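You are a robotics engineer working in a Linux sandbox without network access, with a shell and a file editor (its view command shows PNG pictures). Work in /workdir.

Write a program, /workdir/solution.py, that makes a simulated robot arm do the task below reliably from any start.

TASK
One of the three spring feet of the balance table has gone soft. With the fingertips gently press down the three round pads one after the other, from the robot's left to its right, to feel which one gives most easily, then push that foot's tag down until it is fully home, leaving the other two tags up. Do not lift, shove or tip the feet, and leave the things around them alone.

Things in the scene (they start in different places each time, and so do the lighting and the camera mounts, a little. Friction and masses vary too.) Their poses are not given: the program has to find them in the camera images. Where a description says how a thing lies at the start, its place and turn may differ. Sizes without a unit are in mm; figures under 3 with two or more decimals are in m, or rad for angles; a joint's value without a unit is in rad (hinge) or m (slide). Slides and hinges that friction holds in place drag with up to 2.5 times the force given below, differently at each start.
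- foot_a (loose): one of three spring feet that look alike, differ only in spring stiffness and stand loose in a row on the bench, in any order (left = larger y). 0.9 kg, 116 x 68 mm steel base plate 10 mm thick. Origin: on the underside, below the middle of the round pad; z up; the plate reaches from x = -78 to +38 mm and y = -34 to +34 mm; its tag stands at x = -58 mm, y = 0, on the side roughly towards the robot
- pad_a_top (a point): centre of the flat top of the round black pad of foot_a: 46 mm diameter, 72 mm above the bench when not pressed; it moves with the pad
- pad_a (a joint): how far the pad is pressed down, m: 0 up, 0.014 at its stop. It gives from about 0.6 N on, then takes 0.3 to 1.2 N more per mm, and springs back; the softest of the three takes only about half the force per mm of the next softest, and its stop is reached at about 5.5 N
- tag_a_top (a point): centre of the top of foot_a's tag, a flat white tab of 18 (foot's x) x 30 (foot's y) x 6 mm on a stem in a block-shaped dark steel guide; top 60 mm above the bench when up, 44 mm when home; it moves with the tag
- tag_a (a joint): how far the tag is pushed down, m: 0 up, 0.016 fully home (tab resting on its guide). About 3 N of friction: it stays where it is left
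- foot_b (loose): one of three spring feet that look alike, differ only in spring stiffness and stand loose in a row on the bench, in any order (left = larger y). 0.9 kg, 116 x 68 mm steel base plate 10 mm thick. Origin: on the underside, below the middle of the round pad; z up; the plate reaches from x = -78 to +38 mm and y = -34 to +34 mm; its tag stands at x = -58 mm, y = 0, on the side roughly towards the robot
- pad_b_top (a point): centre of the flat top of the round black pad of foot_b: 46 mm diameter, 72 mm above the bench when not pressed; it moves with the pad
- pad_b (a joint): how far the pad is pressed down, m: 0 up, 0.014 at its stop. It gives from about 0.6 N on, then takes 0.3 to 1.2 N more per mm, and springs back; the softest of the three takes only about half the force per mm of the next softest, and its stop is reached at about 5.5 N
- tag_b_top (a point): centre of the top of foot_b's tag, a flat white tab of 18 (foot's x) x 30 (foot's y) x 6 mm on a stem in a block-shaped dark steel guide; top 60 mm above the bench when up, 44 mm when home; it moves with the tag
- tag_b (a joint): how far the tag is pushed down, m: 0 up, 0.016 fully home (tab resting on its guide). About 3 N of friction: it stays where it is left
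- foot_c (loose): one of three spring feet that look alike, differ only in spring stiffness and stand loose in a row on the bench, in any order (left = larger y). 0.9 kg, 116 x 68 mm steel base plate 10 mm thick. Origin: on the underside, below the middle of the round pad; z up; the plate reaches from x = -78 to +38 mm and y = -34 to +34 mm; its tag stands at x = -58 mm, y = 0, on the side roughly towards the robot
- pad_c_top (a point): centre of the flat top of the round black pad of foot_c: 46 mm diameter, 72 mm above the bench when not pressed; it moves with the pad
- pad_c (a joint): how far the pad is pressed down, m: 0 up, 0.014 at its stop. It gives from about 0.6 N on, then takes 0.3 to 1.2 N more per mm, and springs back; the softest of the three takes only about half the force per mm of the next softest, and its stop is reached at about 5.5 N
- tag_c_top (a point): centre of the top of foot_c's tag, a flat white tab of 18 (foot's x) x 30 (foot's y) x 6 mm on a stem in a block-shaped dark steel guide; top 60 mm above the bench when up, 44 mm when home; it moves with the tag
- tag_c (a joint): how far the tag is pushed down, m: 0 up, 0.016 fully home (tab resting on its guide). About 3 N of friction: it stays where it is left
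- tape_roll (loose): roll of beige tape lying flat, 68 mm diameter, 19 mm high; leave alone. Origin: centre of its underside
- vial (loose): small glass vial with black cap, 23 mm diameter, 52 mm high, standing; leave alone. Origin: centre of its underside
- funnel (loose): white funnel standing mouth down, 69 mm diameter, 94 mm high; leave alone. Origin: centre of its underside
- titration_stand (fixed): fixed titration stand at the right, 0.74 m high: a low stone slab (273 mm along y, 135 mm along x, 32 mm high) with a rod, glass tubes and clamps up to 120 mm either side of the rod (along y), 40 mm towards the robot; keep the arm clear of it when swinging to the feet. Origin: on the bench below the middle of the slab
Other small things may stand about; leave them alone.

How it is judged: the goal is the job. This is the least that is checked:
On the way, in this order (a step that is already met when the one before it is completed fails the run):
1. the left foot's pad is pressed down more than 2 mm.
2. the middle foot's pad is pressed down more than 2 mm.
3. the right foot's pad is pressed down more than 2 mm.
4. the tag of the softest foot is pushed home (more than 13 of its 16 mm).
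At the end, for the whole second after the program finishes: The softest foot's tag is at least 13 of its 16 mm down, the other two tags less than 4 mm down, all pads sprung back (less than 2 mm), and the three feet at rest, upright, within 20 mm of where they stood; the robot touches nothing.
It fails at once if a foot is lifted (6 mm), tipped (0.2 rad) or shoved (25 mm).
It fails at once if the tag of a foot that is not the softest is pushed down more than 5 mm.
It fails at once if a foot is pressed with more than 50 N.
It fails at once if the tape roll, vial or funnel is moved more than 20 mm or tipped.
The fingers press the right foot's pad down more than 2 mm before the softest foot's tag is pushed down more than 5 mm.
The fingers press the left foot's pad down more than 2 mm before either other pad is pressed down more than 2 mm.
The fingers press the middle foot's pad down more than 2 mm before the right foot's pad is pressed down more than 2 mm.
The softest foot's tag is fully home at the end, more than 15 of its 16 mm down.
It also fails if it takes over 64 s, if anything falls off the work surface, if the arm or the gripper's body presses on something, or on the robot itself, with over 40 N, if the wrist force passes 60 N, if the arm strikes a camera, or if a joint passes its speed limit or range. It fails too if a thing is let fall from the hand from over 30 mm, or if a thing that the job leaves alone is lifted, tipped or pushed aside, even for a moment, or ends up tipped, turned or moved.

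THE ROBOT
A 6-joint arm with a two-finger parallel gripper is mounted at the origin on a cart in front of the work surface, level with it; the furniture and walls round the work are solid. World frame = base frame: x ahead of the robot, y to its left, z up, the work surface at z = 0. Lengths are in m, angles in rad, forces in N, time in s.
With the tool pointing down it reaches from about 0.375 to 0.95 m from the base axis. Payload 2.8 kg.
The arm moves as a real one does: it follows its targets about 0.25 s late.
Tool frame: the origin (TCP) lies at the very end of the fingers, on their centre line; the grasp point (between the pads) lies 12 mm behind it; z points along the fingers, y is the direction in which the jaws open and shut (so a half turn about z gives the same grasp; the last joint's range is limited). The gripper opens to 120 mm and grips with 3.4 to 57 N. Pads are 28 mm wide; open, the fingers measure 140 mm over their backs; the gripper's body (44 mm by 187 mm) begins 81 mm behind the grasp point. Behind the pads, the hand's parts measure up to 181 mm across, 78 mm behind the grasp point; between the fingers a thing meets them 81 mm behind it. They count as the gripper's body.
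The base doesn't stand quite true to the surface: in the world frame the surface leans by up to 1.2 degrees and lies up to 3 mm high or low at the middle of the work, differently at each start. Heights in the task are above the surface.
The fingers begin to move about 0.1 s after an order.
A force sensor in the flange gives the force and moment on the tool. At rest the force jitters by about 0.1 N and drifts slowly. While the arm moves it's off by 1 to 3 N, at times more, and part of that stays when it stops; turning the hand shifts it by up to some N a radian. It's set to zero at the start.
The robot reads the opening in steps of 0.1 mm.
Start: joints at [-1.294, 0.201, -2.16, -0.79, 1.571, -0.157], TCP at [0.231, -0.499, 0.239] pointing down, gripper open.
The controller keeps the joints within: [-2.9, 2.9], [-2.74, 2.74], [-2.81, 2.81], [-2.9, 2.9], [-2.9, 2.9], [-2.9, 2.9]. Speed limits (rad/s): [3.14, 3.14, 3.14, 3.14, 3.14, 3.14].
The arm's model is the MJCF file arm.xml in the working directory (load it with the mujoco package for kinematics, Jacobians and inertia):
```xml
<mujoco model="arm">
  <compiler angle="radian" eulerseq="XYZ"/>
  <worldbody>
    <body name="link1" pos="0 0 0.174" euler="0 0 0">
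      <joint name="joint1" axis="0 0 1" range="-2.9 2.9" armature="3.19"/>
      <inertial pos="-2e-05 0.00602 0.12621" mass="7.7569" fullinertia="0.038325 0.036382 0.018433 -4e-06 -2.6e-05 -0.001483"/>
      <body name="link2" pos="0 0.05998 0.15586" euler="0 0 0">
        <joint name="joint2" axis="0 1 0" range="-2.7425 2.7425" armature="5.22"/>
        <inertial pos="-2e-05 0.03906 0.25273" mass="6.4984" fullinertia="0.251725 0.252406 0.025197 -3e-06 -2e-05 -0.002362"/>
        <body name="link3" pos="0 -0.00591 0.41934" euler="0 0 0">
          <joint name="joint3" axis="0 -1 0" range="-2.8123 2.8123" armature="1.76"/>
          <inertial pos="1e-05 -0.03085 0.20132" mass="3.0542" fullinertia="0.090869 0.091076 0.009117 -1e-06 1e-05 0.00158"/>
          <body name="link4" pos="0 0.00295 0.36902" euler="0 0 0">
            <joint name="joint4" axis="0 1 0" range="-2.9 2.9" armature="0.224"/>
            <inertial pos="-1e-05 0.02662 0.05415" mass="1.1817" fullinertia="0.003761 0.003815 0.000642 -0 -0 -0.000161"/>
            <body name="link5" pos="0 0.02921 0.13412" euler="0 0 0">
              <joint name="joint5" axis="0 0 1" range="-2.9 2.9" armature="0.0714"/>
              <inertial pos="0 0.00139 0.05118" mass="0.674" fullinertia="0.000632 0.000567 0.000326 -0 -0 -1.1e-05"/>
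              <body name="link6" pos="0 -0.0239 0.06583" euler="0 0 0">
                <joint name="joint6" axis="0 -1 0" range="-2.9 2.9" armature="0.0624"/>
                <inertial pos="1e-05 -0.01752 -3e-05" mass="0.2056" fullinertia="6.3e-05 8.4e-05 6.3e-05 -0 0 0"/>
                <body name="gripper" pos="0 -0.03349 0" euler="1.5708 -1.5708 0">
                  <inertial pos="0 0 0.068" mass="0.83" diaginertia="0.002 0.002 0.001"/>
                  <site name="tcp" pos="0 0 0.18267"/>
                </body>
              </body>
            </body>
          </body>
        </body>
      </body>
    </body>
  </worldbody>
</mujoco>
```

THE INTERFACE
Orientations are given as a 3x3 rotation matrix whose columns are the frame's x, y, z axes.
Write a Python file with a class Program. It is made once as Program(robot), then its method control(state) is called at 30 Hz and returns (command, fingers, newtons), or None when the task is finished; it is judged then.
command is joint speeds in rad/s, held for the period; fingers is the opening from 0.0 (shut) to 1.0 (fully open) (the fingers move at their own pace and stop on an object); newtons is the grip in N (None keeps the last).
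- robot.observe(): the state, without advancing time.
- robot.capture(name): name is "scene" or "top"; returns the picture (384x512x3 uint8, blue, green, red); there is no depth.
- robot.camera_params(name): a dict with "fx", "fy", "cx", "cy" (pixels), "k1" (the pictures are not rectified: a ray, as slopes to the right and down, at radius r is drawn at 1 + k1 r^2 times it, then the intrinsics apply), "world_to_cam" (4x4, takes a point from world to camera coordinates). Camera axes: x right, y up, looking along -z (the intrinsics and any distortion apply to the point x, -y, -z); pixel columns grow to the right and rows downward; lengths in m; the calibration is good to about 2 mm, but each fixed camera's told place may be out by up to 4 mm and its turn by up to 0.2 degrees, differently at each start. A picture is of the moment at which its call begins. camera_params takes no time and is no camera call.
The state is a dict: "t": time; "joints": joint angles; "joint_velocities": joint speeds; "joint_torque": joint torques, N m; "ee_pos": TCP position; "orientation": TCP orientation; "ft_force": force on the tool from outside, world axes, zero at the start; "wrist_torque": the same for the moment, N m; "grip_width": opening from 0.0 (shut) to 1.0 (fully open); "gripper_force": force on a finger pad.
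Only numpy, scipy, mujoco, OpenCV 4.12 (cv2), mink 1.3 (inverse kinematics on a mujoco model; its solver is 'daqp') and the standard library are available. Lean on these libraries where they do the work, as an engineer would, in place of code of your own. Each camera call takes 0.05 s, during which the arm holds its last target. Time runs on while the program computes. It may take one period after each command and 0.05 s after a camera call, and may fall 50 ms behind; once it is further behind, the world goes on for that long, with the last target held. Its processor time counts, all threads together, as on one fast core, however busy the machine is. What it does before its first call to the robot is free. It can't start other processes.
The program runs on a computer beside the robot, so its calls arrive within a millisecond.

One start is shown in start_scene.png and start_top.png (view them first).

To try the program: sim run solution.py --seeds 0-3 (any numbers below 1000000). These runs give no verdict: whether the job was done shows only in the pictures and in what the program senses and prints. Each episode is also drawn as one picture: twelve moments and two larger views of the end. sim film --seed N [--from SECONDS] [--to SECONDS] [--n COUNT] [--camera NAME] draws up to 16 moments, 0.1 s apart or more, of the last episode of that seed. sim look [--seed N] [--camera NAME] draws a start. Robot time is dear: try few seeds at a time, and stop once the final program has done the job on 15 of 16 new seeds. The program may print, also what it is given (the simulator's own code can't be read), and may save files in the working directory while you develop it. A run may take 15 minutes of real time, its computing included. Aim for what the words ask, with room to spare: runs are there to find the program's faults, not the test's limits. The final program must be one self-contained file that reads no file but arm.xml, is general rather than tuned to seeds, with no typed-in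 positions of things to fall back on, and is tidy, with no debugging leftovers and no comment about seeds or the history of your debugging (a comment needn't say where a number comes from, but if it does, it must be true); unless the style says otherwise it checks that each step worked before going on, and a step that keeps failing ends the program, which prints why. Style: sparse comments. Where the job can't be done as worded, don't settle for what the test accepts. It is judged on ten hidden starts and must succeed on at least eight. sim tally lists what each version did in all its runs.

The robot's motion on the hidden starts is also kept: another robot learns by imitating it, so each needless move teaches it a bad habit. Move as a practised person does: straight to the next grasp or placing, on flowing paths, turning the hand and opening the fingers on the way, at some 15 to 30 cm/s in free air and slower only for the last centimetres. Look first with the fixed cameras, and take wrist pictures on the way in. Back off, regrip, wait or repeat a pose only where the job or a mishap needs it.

View /workdir/start_scene.png

View /workdir/start_top.png

```bash
cd /workdir; ls -la; sim --help; nproc; python -V
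```

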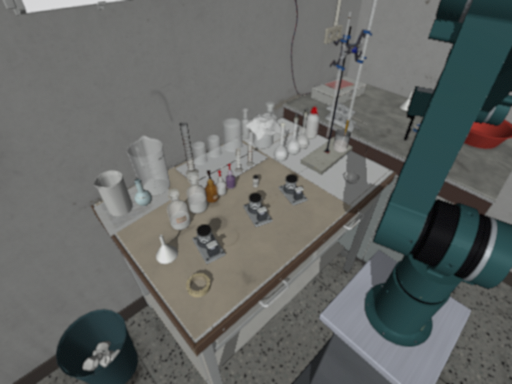

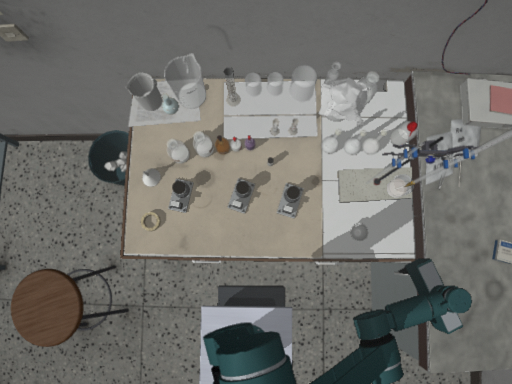

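```text
total 520
drwxr-xr-x  3 agent agent   4096 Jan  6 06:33 .
drwxr-xr-x 23 root  root    4096 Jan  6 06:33 ..
-rw-r--r--  1 agent agent   2091 Jan  1  1970 arm.xml
drwxr-xr-x  2 agent agent   4096 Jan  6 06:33 pics
-rw-r--r--  1 agent agent 234461 Jan  1  1970 start_scene.png
-rw-r--r--  1 agent agent 276070 Jan  1  1970 start_top.png
usage: sim [-h] {run,look,film,tally} ...

positional arguments:
  {run,look,film,tally}

options:
  -h, --help            show this help message and exit
4
Python 3.13.15
```

```bash
cd /workdir; for c in run look film tally; do sim $c --help; done; ls pics
cat > cap.py <<'E'
import numpy as np, cv2, pickle, time, os
class Program:
    def __init__(s, robot):
        s.r=robot
        d={n:(robot.capture(n),robot.camera_params(n)) for n in ("scene","top")}
        d['again']={n:robot.capture(n) for n in ("scene","top")}
        d['state']=robot.observe()
        os.makedirs('caps',exist_ok=True)
        k=len(os.listdir('caps'))
        pickle.dump(d,open(f'caps/{time.time_ns()}.pkl','wb'))
        print(d['scene'][1],d['top'][1],d['state'])
    def control(s,st): return None
E
python -c "
import cv2
for n,b in (('top',(130,140,340,250)),('scene',(150,160,330,300))):
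    i=cv2.imread(f'start_{n}.png'); cv2.imwrite(f'z_{n}.png',cv2.resize(i[b[1]:b[3],b[0]:b[2]],None,fx=6,fy=6,interpolation=cv2.INTER_CUBIC))"
```

View /workdir/z_top.png

View /workdir/z_scene.png

```text
usage: sim run [-h] [--seeds SEEDS] [--film] program

positional arguments:
  program

options:
  -h, --help     show this help message and exit
  --seeds SEEDS
  --film
usage: sim look [-h] [--seed SEED] [--camera CAMERA]

options:
  -h, --help       show this help message and exit
  --seed SEED
  --camera CAMERA
usage: sim film [-h] [--seed SEED] [--from START] [--to STOP] [--n N]
                [--camera CAMERA]

options:
  -h, --help       show this help message and exit
  --seed SEED
  --from START
  --to STOP
  --n N
  --camera CAMERA
usage: sim tally [-h] [program]

positional arguments:
  program

options:
  -h, --help  show this help message and exit
```

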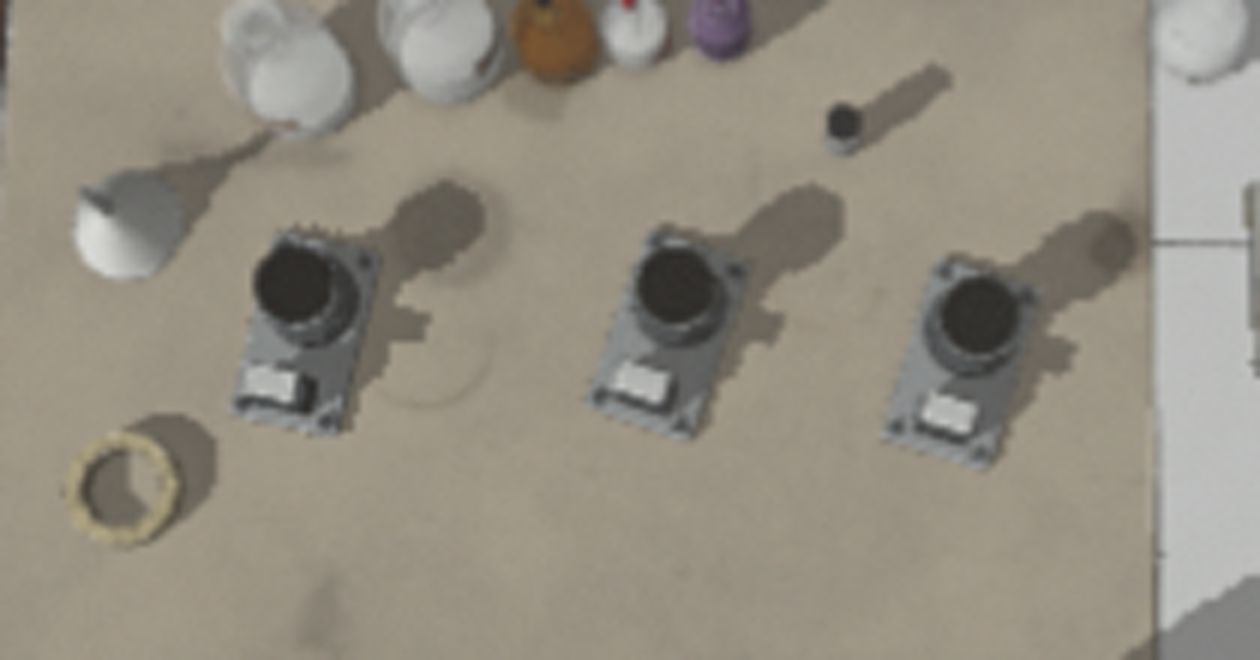

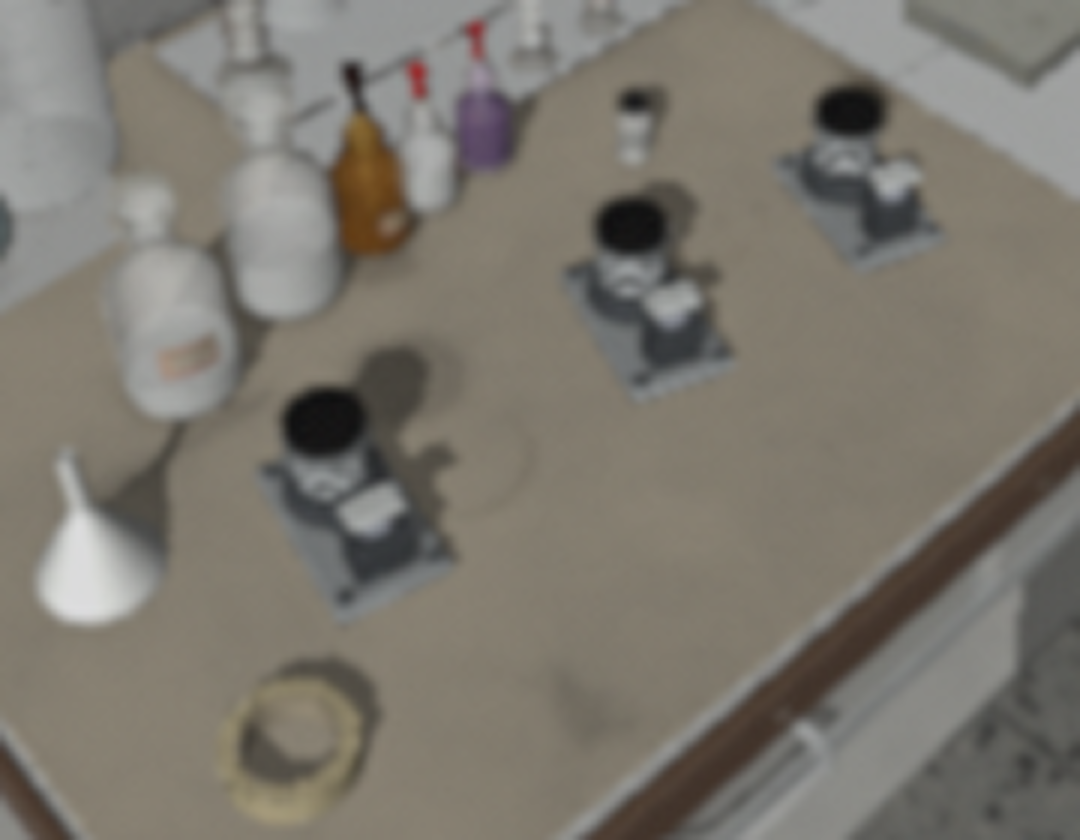

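```bash
cd /workdir; time sim run cap.py --seeds 0-7 | cut -c1-400 | head -120; ls caps pics
```

```text
seed 0: ran (1.5 s)
  peaks (forces smoothed over 0.04 s; joint_speed as a share of its limit): {'wrist_N': 0.14, 'joint_speed': 0.0}
  printed:
    {'fx': 287.5828673179961, 'fy': 287.5828673179961, 'cx': 263.0438536107602, 'cy': 190.58129139057476, 'k1': -0.04333436241996067, 'world_to_cam': array([[-0.73428618, -0.67828618, -0.02741647,  0.36112303],
           [ 0.43529354, -0.50145423,  0.74770528, -0.31003545],
           [-0.52090626,  0.53709545,  0.6634645 , -0.78254383],
           [ 0.        ,  0.        ,  0.        ,  1.        ]])} {'fx': 384.310085357129, 'fy': 384.310085357129, 'cx': 256.19985843898536, 'cy': 187.61192191390933, 'k1': -0.10455848843486645, 'world_to_cam': array([[ 0.00400026, -0.99995558, -0.00853458, -0.0210996 ],
           [ 0.98213763,  0.00232313,  0.18814961, -0.56993874],
           [-0.18812143, -0.00913478,  0.9821033 , -1.28014171],
           [ 0.        ,  0.        ,  0.        ,  1.        ]])} {'t': 0.2, 'joints': array([-1.29436863,  0.20549675, -2.16069178, -0.78566491,  1.57082331,
           -0.15739714]), 'joint_velocities': array([-0.00105754, -0.00043675,  0.00146334, -0.00217428, -0.00133681,
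           -0.0002803 ]), 'joint_torque': array([-2.59011381e-01, -2.29476352e+01,  2.41851677e+01, -3.85444558e+00,
           -2.99890099e-04, -1.05263513e-02]), 'ee_pos': array([ 0.2307462 , -0.49739646,  0.23485211]), 'orientation': array([[ 0.42033164, -0.90736674, -0.00262878],
           [-0.90731973, -0.420337  ,  0.00936523],
           [-0.00960268, -0.00155136, -0.99995269]]), 'ft_force': array([-0.52888985, -0.13879953, -0.25786805]), 'wrist_torque': array([-0.00914275,  0.00869701, -0.00379959]), 'gripper_force': 0.0, 'grip_width': 0.9998667554963356}
seed 1: ran (1.5 s)
  peaks (forces smoothed over 0.04 s; joint_speed as a share of its limit): {'wrist_N': 0.04, 'joint_speed': 0.0}
  printed:
    {'fx': 287.5828673179961, 'fy': 287.5828673179961, 'cx': 263.0438536107602, 'cy': 190.58129139057476, 'k1': -0.04333436241996067, 'world_to_cam': array([[-0.70000086, -0.71408924,  0.0086808 ,  0.39080969],
           [ 0.47977532, -0.46123646,  0.74637563, -0.33282961],
           [-0.5289749 ,  0.52662841,  0.66546831, -0.7809784 ],
           [ 0.        ,  0.        ,  0.        ,  1.        ]])} {'fx': 384.310085357129, 'fy': 384.310085357129, 'cx': 256.19985843898536, 'cy': 187.61192191390933, 'k1': -0.10455848843486645, 'world_to_cam': array([[-0.01904097, -0.99979851,  0.00635453, -0.02835105],
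           [ 0.98883724, -0.01789205,  0.14792159, -0.54144566],
           [-0.14777809,  0.00910017,  0.98897868, -1.29610602],
           [ 0.        ,  0.        ,  0.        ,  1.        ]])} {'t': 0.2, 'joints': array([-1.29453665,  0.2007229 , -2.16048454, -0.78569361,  1.57075266,
           -0.15739699]), 'joint_velocities': array([ 1.24487738e-04, -5.89880212e-04, -3.33630619e-04, -9.28799963e-05,
            2.05534780e-04, -5.22518142e-04]), 'joint_torque': array([ 3.55419288e-01, -4.06373637e+01,  2.36941030e+01, -3.85245517e+00,
            2.73550143e-02, -8.65582908e-04]), 'ee_pos': array([ 0.23079867, -0.49797726,  0.23753888]), 'orientation': array([[ 4.20188787e-01, -9.07435737e-01, -1.32875185e-03],
           [-9.07424714e-01, -4.20190311e-01,  4.52669802e-03],
           [-4.66601621e-03, -6.96325478e-04, -9.99988872e-01]]), 'ft_force': array([-0.14193466, -0.08394554, -0.232908  ]), 'wrist_torque': array([-0.00051873,  0.00011979,  0.00171464]), 'gripper_force': 0.0, 'grip_width': 0.9998667554963356}
seed 2: ran (1.5 s)
  peaks (forces smoothed over 0.04 s; joint_speed as a share of its limit): {'wrist_N': 0.14, 'joint_speed': 0.0}
  printed:
    {'fx': 287.5828673179961, 'fy': 287.5828673179961, 'cx': 263.0438536107602, 'cy': 190.58129139057476, 'k1': -0.04333436241996067, 'world_to_cam': array([[-0.70870533, -0.70542725, -0.01044756,  0.35447646],
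           [ 0.4640866 , -0.47729459,  0.74619937, -0.32460136],
           [-0.53137593,  0.5239869 ,  0.66564055, -0.78353174],
           [ 0.        ,  0.        ,  0.        ,  1.        ]])} {'fx': 384.310085357129, 'fy': 384.310085357129, 'cx': 256.19985843898536, 'cy': 187.61192191390933, 'k1': -0.10455848843486645, 'world_to_cam': array([[-0.02862953, -0.9993577 , -0.02155314, -0.0150504 ],
           [ 0.9820854 , -0.03213918,  0.18567535, -0.55366984],
           [-0.18624879, -0.01585122,  0.98237474, -1.30403705],
           [ 0.        ,  0.        ,  0.        ,  1.        ]])} {'t': 0.2, 'joints': array([-1.29434351,  0.20546746, -2.1606934 , -0.78564957,  1.57084161,
           -0.15741877]), 'joint_velocities': array([-0.00146452,  0.00023786,  0.0014978 , -0.00063412,  0.00062884,
           -0.00041775]), 'joint_torque': array([-4.17391249e-01, -2.28992305e+01,  2.41995377e+01, -3.85278465e+00,
           -1.09883584e-02,  4.02888529e-03]), 'ee_pos': array([ 0.23076244, -0.49738778,  0.23486421]), 'orientation': array([[ 0.4203741 , -0.90734713, -0.00260804],
           [-0.90730022, -0.42037927,  0.00935829],
           [-0.00958759, -0.00156771, -0.99995281]]), 'ft_force': array([-0.19770106, -0.5752767 , -0.48577063]), 'wrist_torque': array([ 0.0075387 , -0.00566003,  0.0003881 ]), 'gripper_force': 0.0, 'grip_width': 0.9998667554963356}
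seed 3: ran (1.5 s)
  peaks (forces smoothed over 0.04 s; joint_speed as a share of its limit): {'wrist_N': 0.14, 'joint_speed': 0.0}
  printed:
    {'fx': 287.5828673179961, 'fy': 287.5828673179961, 'cx': 263.0438536107602, 'cy': 190.58129139057476, 'k1': -0.04333436241996067, 'world_to_cam': array([[-6.92901656e-01, -7.21032083e-01,  1.74361236e-04,
             3.64599325e-01],
           [ 4.70349409e-01, -4.51815832e-01,  7.58046098e-01,
            -3.28414372e-01],
           [-5.46496778e-01,  5.25333408e-01,  6.52200952e-01,
            -7.77864420e-01],
           [ 0.00000000e+00,  0.00000000e+00,  0.00000000e+00,
             1.00000000e+00]])} {'fx': 384.310085357129, 'fy': 384.310085357129, 'cx': 256.19985843898536, 'cy': 187.61192191390933, 'k1': -0.10455848843486645, 'world_to_cam': array([[-0.01222849, -0.99985334, -0.01199001, -0.02271588],
           [ 0.98156273, -0.01429049,  0.19060535, -0.55039206],
           [-0.19074874, -0.00943813,  0.98159352, -1.29229123],
           [ 0.        ,  0.        ,  0.        ,  1.        ]])} {'t': 0.2, 'joints': array([-1.29424079,  0.20555075, -2.16068878, -0.78565026,  1.57091715,
           -0.15738278]), 'joint_velocities': array([-0.00032853, -0.00083489,  0.00161381, -0.00183163, -0.00165428,
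           -0.000927  ]), 'joint_torque': array([-6.54230523e-01, -2.32263119e+01,  2.40533209e+01, -3.84503424e+00,
           -2.35873709e-02,  1.59763824e-02]), 'ee_pos': array([ 0.2308295 , -0.49735392,  0.23482135]), 'orientation': array([[ 0.42043447, -0.9073193 , -0.00255763],
           [-0.90727156, -0.420439  ,  0.00945367],
           [-0.00965282, -0.00165419, -0.99995204]]), 'ft_force': array([-0.41969212, -0.26448356,  0.31909653]), 'wrist_torque': array([-0.00264768, -0.00105715, -0.00606622]), 'gripper_force': 0.0, 'grip_width': 0.9998667554963356}
seed 4: ran (1.5 s)
  peaks (forces smoothed over 0.04 s; joint_speed as a share of its limit): {'wrist_N': 0.03, 'joint_speed': 0.0}
  printed:
    {'fx': 287.5828673179961, 'fy': 287.5828673179961, 'cx': 263.0438536107602, 'cy': 190.58129139057476, 'k1': -0.04333436241996067, 'world_to_cam': array([[-0.71215566, -0.70182352,  0.01667536,  0.37635604],
           [ 0.47824683, -0.46762488,  0.74337537, -0.33553384],
           [-0.5139205 ,  0.53737392,  0.66866657, -0.80849481],
           [ 0.        ,  0.        ,  0.        ,  1.        ]])} {'fx': 384.310085357129, 'fy': 384.310085357129, 'cx': 256.19985843898536, 'cy': 187.61192191390933, 'k1': -0.10455848843486645, 'world_to_cam': array([[-0.03110131, -0.99948966,  0.00728882, -0.02382062],
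           [ 0.9834341 , -0.0292972 ,  0.17888279, -0.57721217],
           [-0.17857796,  0.01273157,  0.98384339, -1.27882921],
           [ 0.        ,  0.        ,  0.        ,  1.        ]])} {'t': 0.2, 'joints': array([-1.29454194,  0.20070899, -2.16046404, -0.78567135,  1.57078034,
           -0.15741746]), 'joint_velocities': array([ 7.54064641e-04, -9.49137229e-05,  9.97704048e-04, -1.95563376e-03,
           -3.68738922e-04,  4.17630342e-04]), 'joint_torque': array([ 2.70635521e-01, -4.07447177e+01,  2.36405945e+01, -3.84623096e+00,
            1.98571141e-02, -8.18002350e-03]), 'ee_pos': array([ 0.23080413, -0.49798267,  0.23755139]), 'orientation': array([[ 4.20202580e-01, -9.07429394e-01, -1.29878351e-03],
           [-9.07418411e-01, -4.20203967e-01,  4.52257217e-03],
           [-4.64966890e-03, -7.21856426e-04, -9.99988930e-01]]), 'ft_force': array([ 0.40289747, -0.09248753, -0.12653615]), 'wrist_torque': array([0.00076879, 0.00415929, 0.0026352 ]), 'gripper_force': 0.0, 'grip_width': 0.9998667554963356}
seed 5: ran (1.5 s)
  peaks (forces smoothed over 0.04 s; joint_speed as a share of its limit): {'wrist_N': 1.1, 'joint_speed': 0.01}
  printed:
    {'fx': 287.5828673179961, 'fy': 287.5828673179961, 'cx': 263.0438536107602, 'cy': 190.58129139057476, 'k1': -0.04333436241996067, 'world_to_cam': array([[-0.70379425, -0.71007217, -0.02170627,  0.39293613],
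           [ 0.44514724, -0.46461203,  0.76549304, -0.33656553],
           [-0.5536403 ,  0.52908712,  0.64307794, -0.77290297],
           [ 0.        ,  0.        ,  0.        ,  1.        ]])} {'fx': 384.310085357129, 'fy': 384.310085357129, 'cx': 256.19985843898536, 'cy': 187.61192191390933, 'k1': -0.10455848843486645, 'world_to_cam': array([[-0.01825615, -0.99969483, -0.01664188, -0.0240082 ],
           [ 0.98069372, -0.02114538,  0.19440346, -0.56142345],
           [-0.19469603, -0.01277153,  0.98078048, -1.30079509],
           [ 0.        ,  0.        ,  0.        ,  1.        ]])} {'t': 0.2, 'joints': array([-1.29434502,  0.20568127, -2.16725694, -0.78549102,  1.57082781,
           -0.15738535]), 'joint_velocities': array([ 0.00017228, -0.00666616,  0.01107009, -0.00975569,  0.00080873,
            0.00031769]), 'joint_torque': array([-2.72964378e-01, -2.27217226e+01,  1.53599064e+01, -3.81024445e+00,
            2.67772489e-03, -9.99997895e-05]), 'ee_pos': array([ 0.22983396, -0.49413034,  0.23173646]), 'orientation': array([[ 0.42031777, -0.90736574, -0.00451425],
           [-0.90722804, -0.42033372,  0.01602649],
           [-0.01643938, -0.00264076, -0.99986138]]), 'ft_force': array([ 0.3068436 , -0.86050833,  0.77346366]), 'wrist_torque': array([-0.02684988, -0.02785107, -0.01676104]), 'gripper_force': 0.0, 'grip_width': 0.9998667554963356}
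seed 6: ran (1.5 s)
  peaks (forces smoothed over 0.04 s; joint_speed as a share of its limit): {'wrist_N': 1.11, 'joint_speed': 0.01}
  printed:
    {'fx': 287.5828673179961, 'fy': 287.5828673179961, 'cx': 263.0438536107602, 'cy': 190.58129139057476, 'k1': -0.04333436241996067, 'world_to_cam': array([[-0.72567467, -0.68798327, -0.00867798,  0.39451424],
           [ 0.45230507, -0.48651319,  0.74747913, -0.33608839],
           [-0.51847508,  0.53850157,  0.66422861, -0.80550398],
           [ 0.        ,  0.        ,  0.        ,  1.        ]])} {'fx': 384.310085357129, 'fy': 384.310085357129, 'cx': 256.19985843898536, 'cy': 187.61192191390933, 'k1': -0.10455848843486645, 'world_to_cam': array([[ 0.0227419 , -0.99972627, -0.00549544, -0.05246475],
           [ 0.98600534,  0.02152103,  0.16531882, -0.5490439 ],
           [-0.1651553 , -0.0091782 ,  0.98622487, -1.31835749],
           [ 0.        ,  0.        ,  0.        ,  1.        ]])} {'t': 0.2, 'joints': array([-1.29446962,  0.2056946 , -2.16723623, -0.78551684,  1.5707616 ,
           -0.15737069]), 'joint_velocities': array([ 0.00019129, -0.00680108,  0.01032463, -0.00824693,  0.00109971,
            0.00075117]), 'joint_torque': array([ 2.69268915e-01, -2.29615934e+01,  1.52453196e+01, -3.78710058e+00,
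            2.10009655e-03, -2.73145947e-03]), 'ee_pos': array([ 0.22976133, -0.49417823,  0.23174372]), 'orientation': array([[ 0.42019153, -0.90742395, -0.00456689],
           [-0.90728692, -0.42020848,  0.01597705],
           [-0.016417  , -0.00256994, -0.99986193]]), 'ft_force': array([-1.07843355,  0.21518775,  0.39400676]), 'wrist_torque': array([0.01033749, 0.05953485, 0.00193649]), 'gripper_force': 0.0, 'grip_width': 0.9998667554963356}
seed 7: ran (1.5 s)
  peaks (forces smoothed over 0.04 s; joint_speed as a share of its limit): {'wrist_N': 0.04, 'joint_speed': 0.0}
  printed:
    {'fx': 287.5828673179961, 'fy': 287.5828673179961, 'cx': 263.0438536107602, 'cy': 190.58129139057476, 'k1': -0.04333436241996067, 'world_to_cam': array([[-0.70452948, -0.70911233, -0.02824759,  0.36380325],
           [ 0.43321731, -0.46126236,  0.77431246, -0.33672051],
           [-0.56210406,  0.53328861,  0.63217267, -0.76570226],
           [ 0.        ,  0.        ,  0.        ,  1.        ]])} {'fx': 384.310085357129, 'fy': 384.310085357129, 'cx': 256.19985843898536, 'cy': 187.61192191390933, 'k1': -0.10455848843486645, 'world_to_cam': array([[-0.01657463, -0.9998269 ,  0.00845335, -0.0460438 ],
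           [ 0.98363088, -0.01478776,  0.17958736, -0.54859602],
           [-0.17943127,  0.01129157,  0.98370571, -1.27583917],
           [ 0.        ,  0.        ,  0.        ,  1.        ]])} {'t': 0.2, 'joints': array([-1.29429311,  0.20071368, -2.1604786 , -0.78565082,  1.57089918,
           -0.1573821 ]), 'joint_velocities': array([ 1.11020635e-03, -7.56361150e-05,  2.37472432e-04, -6.41000136e-04,
caps:
1799217226213143588.pkl
1799217226425888446.pkl
1799217226653256692.pkl
1799217226669752061.pkl
1799217233436691848.pkl
1799217233546175731.pkl
1799217233553178371.pkl
1799217234680914554.pkl

pics:

real	0m15.175s
user	0m0.031s
sys	0m0.000s
```

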